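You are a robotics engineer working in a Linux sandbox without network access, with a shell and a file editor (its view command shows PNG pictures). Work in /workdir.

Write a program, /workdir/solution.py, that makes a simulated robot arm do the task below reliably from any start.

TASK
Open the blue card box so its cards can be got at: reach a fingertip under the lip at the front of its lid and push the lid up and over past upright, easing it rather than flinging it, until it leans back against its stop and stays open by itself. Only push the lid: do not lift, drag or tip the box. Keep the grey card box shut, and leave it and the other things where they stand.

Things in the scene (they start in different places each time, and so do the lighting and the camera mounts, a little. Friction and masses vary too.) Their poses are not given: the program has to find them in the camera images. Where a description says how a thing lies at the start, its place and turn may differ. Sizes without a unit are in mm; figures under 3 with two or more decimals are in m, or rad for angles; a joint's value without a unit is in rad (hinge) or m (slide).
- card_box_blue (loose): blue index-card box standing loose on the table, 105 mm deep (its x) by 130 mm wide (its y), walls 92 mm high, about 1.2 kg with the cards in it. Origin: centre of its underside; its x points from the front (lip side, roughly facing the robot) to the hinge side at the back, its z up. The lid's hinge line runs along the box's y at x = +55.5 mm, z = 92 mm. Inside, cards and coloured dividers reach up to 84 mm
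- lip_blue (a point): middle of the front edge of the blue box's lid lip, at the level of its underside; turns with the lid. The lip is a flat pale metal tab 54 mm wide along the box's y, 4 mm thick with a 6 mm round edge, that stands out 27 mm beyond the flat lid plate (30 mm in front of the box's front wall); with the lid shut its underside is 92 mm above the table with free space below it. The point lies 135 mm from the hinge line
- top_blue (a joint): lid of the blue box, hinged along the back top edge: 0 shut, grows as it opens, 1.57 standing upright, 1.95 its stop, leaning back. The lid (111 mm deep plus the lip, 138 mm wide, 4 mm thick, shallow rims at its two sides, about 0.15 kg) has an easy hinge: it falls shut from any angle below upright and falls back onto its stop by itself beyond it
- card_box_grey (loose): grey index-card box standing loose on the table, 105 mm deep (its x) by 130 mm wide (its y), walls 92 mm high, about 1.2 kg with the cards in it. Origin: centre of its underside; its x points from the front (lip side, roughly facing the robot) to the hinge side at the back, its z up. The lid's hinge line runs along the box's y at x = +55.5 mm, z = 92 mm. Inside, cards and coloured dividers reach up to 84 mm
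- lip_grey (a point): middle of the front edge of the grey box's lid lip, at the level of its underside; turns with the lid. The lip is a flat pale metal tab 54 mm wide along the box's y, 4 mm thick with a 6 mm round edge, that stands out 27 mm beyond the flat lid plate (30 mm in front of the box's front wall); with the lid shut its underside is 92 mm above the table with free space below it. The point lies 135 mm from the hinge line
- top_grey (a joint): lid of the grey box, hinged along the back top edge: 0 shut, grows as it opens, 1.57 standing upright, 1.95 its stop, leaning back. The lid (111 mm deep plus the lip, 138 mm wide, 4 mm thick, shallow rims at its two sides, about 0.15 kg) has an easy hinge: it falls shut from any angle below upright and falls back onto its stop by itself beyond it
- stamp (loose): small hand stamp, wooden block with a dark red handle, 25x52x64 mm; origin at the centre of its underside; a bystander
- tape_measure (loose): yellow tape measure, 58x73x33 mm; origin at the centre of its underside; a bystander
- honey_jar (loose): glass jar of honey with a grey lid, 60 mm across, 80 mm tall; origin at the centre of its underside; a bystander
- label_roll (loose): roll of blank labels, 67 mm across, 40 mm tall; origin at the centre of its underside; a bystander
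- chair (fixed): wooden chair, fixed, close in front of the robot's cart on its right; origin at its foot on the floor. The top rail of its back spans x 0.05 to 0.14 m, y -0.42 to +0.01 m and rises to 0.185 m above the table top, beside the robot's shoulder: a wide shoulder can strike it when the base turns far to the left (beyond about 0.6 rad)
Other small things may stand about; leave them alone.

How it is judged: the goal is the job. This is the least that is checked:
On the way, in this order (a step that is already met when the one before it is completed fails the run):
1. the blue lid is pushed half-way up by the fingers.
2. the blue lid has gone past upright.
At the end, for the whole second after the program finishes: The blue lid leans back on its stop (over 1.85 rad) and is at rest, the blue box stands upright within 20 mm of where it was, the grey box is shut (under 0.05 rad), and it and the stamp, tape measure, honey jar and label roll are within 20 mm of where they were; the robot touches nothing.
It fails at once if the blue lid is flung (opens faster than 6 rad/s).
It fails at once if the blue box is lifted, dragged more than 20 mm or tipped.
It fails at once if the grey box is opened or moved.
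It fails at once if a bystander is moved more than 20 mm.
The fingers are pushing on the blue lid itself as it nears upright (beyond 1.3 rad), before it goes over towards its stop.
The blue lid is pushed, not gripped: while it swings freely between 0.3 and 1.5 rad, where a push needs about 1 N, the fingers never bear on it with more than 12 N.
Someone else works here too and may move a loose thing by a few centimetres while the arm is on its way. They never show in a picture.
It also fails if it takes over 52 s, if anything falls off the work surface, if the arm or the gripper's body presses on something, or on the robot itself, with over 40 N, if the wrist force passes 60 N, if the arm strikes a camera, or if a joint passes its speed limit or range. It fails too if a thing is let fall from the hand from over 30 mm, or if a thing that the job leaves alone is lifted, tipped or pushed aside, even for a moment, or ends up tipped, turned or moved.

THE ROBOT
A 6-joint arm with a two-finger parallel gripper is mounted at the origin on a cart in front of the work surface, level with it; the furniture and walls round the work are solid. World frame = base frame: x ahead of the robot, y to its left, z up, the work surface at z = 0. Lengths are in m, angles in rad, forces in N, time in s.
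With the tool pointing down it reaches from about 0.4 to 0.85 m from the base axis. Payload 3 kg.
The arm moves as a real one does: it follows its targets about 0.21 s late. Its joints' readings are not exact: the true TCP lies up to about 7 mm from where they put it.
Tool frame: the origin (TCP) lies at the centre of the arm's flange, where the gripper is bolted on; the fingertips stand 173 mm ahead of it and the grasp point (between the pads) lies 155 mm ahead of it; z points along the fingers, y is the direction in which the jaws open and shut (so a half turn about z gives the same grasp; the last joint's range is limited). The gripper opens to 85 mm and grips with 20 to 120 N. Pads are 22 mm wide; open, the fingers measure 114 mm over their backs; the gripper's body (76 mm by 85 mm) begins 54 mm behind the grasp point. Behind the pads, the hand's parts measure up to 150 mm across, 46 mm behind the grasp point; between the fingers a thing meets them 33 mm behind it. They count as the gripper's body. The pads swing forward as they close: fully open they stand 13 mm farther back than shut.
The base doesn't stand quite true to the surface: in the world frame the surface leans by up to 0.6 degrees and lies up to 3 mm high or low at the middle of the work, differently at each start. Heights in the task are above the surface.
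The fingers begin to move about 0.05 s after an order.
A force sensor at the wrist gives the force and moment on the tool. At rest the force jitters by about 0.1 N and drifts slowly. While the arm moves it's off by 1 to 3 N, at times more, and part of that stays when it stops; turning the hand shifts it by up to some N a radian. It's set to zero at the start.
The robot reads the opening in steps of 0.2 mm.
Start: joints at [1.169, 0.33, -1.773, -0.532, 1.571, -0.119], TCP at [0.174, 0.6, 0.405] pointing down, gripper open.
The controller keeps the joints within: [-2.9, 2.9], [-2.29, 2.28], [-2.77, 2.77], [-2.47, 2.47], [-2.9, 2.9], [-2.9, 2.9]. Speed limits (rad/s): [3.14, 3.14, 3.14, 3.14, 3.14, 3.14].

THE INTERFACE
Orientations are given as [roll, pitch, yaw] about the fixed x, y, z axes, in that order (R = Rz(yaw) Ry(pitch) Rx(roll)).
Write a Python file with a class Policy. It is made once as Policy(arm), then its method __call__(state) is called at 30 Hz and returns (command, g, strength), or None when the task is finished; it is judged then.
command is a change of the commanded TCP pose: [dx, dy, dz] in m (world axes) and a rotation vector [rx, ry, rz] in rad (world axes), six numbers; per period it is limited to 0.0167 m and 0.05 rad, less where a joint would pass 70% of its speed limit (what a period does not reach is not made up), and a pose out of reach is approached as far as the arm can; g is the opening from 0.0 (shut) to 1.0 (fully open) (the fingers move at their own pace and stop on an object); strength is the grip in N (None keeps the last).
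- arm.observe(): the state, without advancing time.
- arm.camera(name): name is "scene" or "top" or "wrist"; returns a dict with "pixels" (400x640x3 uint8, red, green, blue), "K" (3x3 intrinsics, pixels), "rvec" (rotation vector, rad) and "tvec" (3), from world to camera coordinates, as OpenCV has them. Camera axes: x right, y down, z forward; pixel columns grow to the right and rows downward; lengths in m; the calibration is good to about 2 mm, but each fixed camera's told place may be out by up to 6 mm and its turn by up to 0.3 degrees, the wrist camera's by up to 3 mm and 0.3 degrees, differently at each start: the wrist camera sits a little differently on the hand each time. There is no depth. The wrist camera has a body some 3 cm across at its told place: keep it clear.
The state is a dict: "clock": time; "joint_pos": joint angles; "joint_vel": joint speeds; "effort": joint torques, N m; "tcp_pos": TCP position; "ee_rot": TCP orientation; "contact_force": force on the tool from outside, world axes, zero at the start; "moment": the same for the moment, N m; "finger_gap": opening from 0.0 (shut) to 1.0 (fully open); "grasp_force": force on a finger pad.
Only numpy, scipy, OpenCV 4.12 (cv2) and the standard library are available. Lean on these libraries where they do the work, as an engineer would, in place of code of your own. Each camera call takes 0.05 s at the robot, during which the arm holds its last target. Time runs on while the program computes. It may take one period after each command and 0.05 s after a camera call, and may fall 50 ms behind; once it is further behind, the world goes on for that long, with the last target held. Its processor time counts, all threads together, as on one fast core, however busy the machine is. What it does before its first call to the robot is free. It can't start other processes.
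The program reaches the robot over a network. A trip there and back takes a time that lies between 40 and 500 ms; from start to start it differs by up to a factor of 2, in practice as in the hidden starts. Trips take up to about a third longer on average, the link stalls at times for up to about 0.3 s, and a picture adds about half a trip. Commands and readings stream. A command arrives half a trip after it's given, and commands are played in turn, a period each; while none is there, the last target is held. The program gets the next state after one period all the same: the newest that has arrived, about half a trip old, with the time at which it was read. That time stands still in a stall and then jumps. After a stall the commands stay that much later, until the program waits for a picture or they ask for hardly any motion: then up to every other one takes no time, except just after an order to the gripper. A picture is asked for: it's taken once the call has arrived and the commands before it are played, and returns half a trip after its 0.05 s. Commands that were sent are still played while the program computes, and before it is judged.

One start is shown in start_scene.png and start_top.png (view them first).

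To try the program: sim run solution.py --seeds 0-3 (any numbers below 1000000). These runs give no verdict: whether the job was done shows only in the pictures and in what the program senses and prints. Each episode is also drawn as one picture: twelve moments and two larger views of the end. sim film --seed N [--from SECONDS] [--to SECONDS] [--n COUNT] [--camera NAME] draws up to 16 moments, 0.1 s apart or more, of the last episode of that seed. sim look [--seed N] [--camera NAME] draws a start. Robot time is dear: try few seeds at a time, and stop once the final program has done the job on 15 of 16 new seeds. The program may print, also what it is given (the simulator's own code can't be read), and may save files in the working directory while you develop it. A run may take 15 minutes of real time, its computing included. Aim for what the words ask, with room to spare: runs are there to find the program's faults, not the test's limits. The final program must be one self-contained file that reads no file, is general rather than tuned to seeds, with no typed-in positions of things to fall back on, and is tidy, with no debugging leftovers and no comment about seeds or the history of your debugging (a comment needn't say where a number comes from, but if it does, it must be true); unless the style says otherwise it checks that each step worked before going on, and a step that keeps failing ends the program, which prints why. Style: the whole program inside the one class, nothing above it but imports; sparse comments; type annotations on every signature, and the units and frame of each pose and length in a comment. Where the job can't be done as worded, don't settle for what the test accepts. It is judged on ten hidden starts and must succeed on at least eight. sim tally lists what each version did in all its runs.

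View /workdir/start_scene.png

View /workdir/start_top.png

```bash
cd /workdir; ls -la; sim --help; sim run --help; sim look --help; sim film --help; nproc; python3 -V
```

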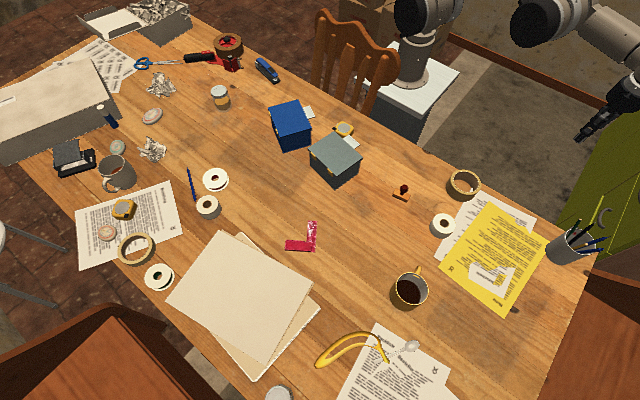

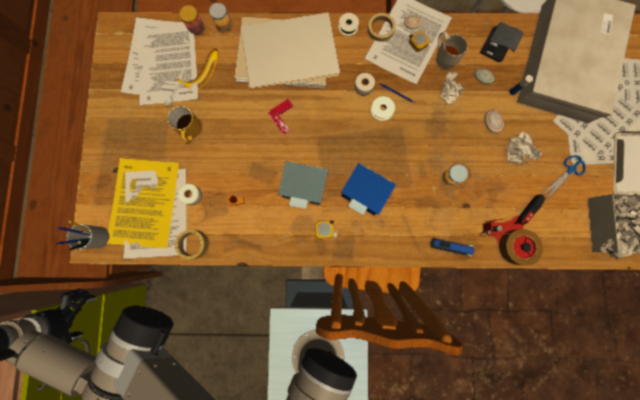

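```text
total 816
drwxr-xr-x  3 agent agent   4096 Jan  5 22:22 .
drwxr-xr-x 23 root  root    4096 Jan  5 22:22 ..
drwxr-xr-x  2 agent agent   4096 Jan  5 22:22 pics
-rw-r--r--  1 agent agent 505390 Jan  1  1970 start_scene.png
-rw-r--r--  1 agent agent 311453 Jan  1  1970 start_top.png
usage: sim [-h] {run,look,film,tally} ...

positional arguments:
  {run,look,film,tally}

options:
  -h, --help            show this help message and exit
usage: sim run [-h] [--seeds SEEDS] [--film] program

positional arguments:
  program

options:
  -h, --help     show this help message and exit
  --seeds SEEDS
  --film
usage: sim look [-h] [--seed SEED] [--camera CAMERA]

options:
  -h, --help       show this help message and exit
  --seed SEED
  --camera CAMERA
usage: sim film [-h] [--seed SEED] [--from START] [--to STOP] [--n N]
                [--camera CAMERA]

options:
  -h, --help       show this help message and exit
  --seed SEED
  --from START
  --to STOP
  --n N
  --camera CAMERA
4
Python 3.13.15
```

```bash
cd /workdir; for s in 0 1 2 3 4 5 6 7 8 9 10 11; do sim look --seed $s --camera top; done; sim look --seed 0 --camera wrist; ls pics
```

```text
picture: /workdir/pics/look_1.png
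picture: /workdir/pics/look_2.png
picture: /workdir/pics/look_3.png
picture: /workdir/pics/look_4.png
picture: /workdir/pics/look_5.png
picture: /workdir/pics/look_6.png
picture: /workdir/pics/look_7.png
picture: /workdir/pics/look_8.png
picture: /workdir/pics/look_9.png
picture: /workdir/pics/look_10.png
picture: /workdir/pics/look_11.png
picture: /workdir/pics/look_12.png
picture: /workdir/pics/look_13.png
look_1.png
look_10.png
look_11.png
look_12.png
look_13.png
look_2.png
look_3.png
look_4.png
look_5.png
look_6.png
look_7.png
look_8.png
look_9.png
```

```bash
cd /workdir; python3 -c "
import cv2,numpy as np
ims=[cv2.imread(f'pics/look_{i}.png') for i in range(1,13)]
print(ims[0].shape)
ims=[cv2.resize(i[90:290,170:490],None,fx=1.6,fy=1.6,interpolation=cv2.INTER_CUBIC) for i in ims]
cv2.imwrite('m.png',np.vstack([np.hstack(ims[i:i+3]) for i in range(0,12,3)]))"
```

View /workdir/m.png

View /workdir/pics/look_13.png

```text
(400, 640, 3)
```

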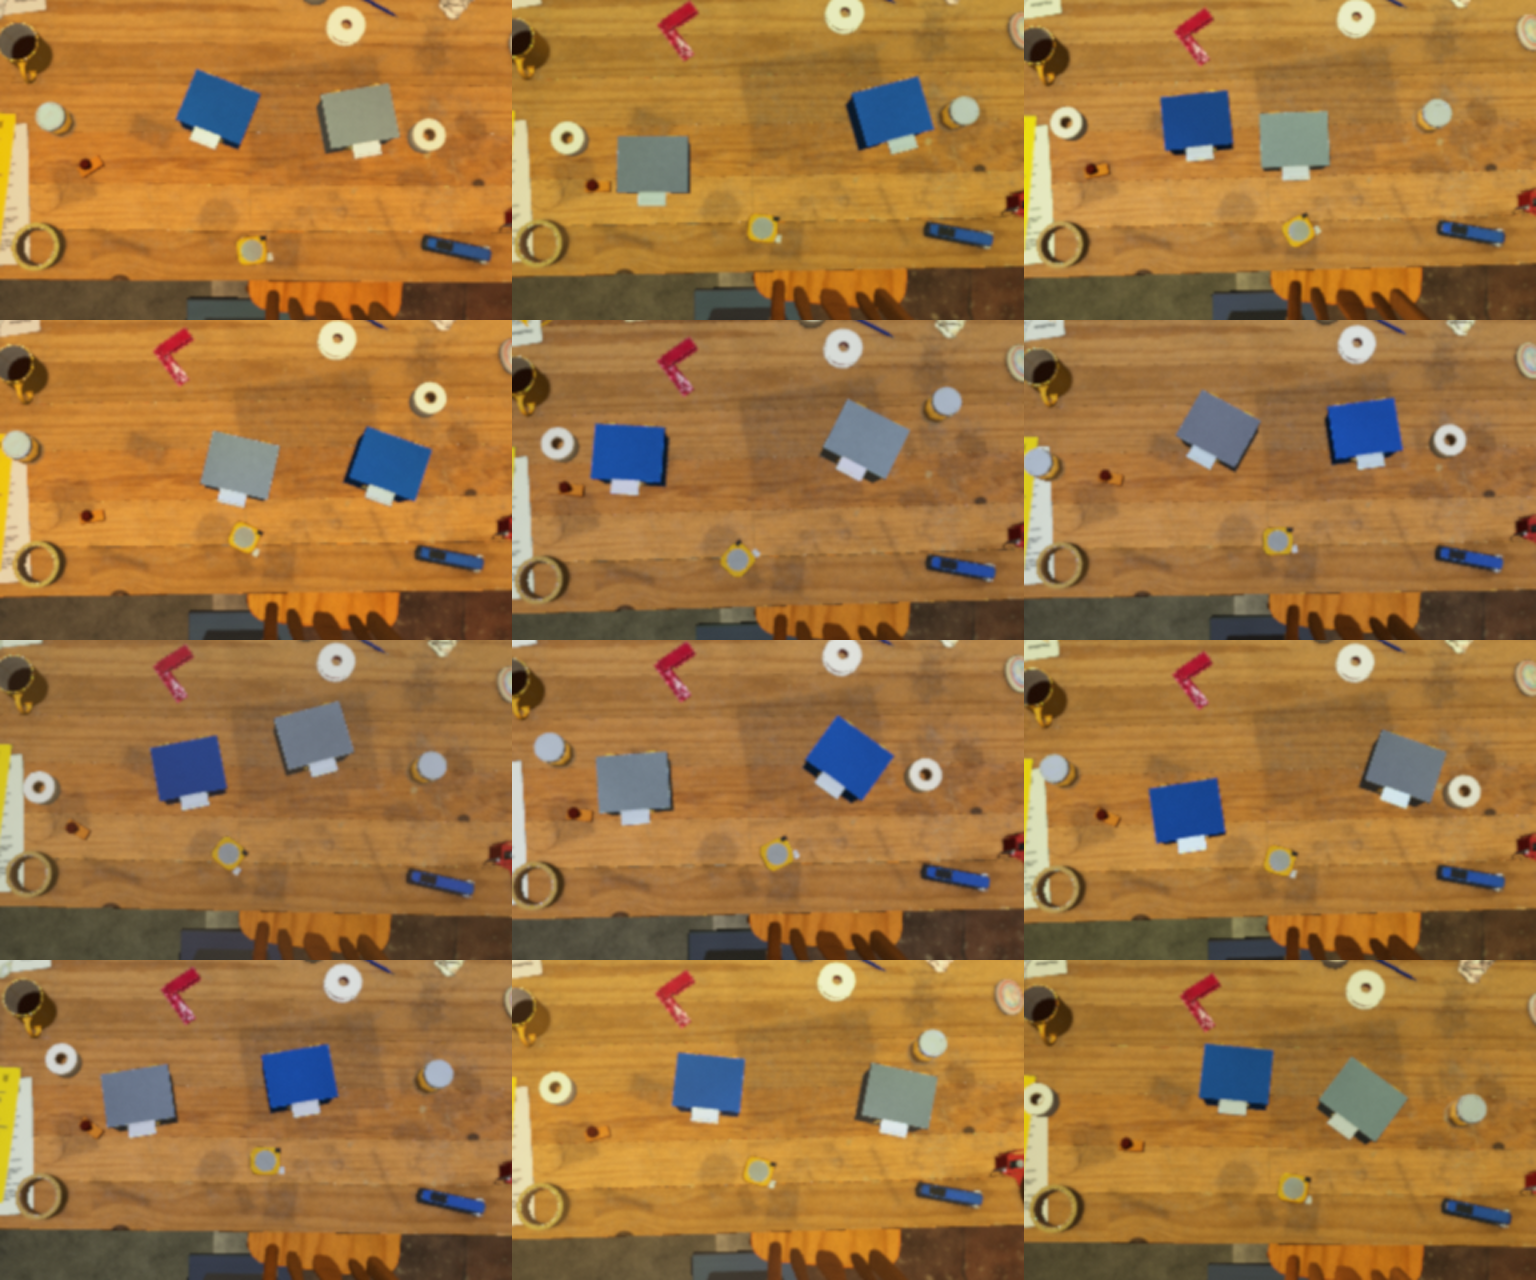

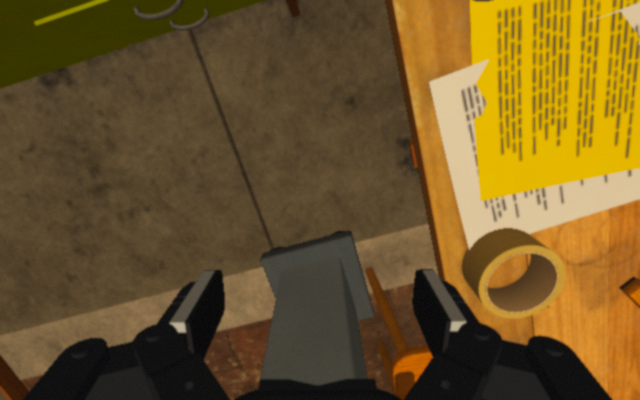

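```bash
cd /workdir; mkdir -p dev; cat > dev/p0.py <<'E'
import numpy as np, cv2, pickle
from scipy.spatial.transform import Rotation as R
class Policy:
    def __init__(s,arm):
        s.arm=arm
    def __call__(s,st):
        np.set_printoptions(precision=4,suppress=True)
        print(st)
        d={}
        for n in ['scene','top','wrist']:
            c=s.arm.camera(n); d[n]=c
            Rm=cv2.Rodrigues(np.array(c['rvec']))[0]; p=-Rm.T@np.array(c['tvec'])
            print(n,c.keys(),c['K'],p,Rm.T, s.arm.observe()['clock'])
        Rt=R.from_euler('xyz',st['ee_rot']).as_matrix()
        print(Rt,Rt.T@(p-st['tcp_pos']),Rt.T@Rm.T)
        pickle.dump(d,open('/workdir/dev/p0.pkl','wb'))
        return None
E
sim run dev/p0.py --seeds 0
```

```text
seed 0: ran (1.82 s)
  peaks (forces smoothed over 0.04 s; joint_speed as a share of its limit): {'wrist_N': 0.02, 'joint_speed': 0.0}
  printed:
    {'clock': 0.0, 'joint_pos': array([ 1.169 ,  0.3304, -1.7732, -0.5317,  1.5708, -0.119 ]), 'joint_vel': array([ 0.0011, -0.0006, -0.0023, -0.0008, -0.0018, -0.0001]), 'effort': array([ -0.0392, -49.6755,  22.8654,  -5.6392,  -0.0102,   0.007 ]), 'tcp_pos': array([0.1744, 0.6001, 0.4041]), 'ee_rot': array([-3.1414,  0.0012,  1.288 ]), 'contact_force': array([0., 0., 0.]), 'moment': array([-0.0001, -0.001 ,  0.0006]), 'grasp_force': 0.0, 'finger_gap': 1.0011709601873535}
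    scene dict_keys(['pixels', 'K', 'rvec', 'tvec']) [[328.6981   0.     317.3056]
     [  0.     328.6981 201.4344]
     [  0.       0.       1.    ]] [1.0858 0.4017 0.901 ] [[-0.5801  0.7044 -0.4091]
     [ 0.8145  0.4999 -0.2943]
     [-0.0028 -0.5039 -0.8637]] 0.1333
    top dict_keys(['pixels', 'K', 'rvec', 'tvec']) [[329.1282   0.     317.1644]
     [  0.     329.1282 197.7738]
     [  0.       0.       1.    ]] [0.3861 0.0123 1.1197] [[ 0.0027 -0.9933  0.1153]
     [-1.     -0.0022  0.0041]
     [-0.0038 -0.1153 -0.9933]] 0.3083
    wrist dict_keys(['pixels', 'K', 'rvec', 'tvec']) [[329.4593   0.     321.5277]
     [  0.     329.4593 201.2728]
     [  0.       0.       1.    ]] [0.1993 0.678  0.3733] [[ 0.9602 -0.2648 -0.089 ]
     [-0.2794 -0.9096 -0.3077]
     [ 0.0005  0.3203 -0.9473]] 0.4833
    [[ 0.279   0.9603 -0.0005]
     [ 0.9603 -0.279  -0.0011]
     [-0.0012 -0.0001 -1.    ]] [0.0817 0.0022 0.0307] [[-0.0004 -0.9477 -0.3192]
     [ 1.     -0.0006  0.0005]
     [-0.0007 -0.3192  0.9477]]
1 run
```

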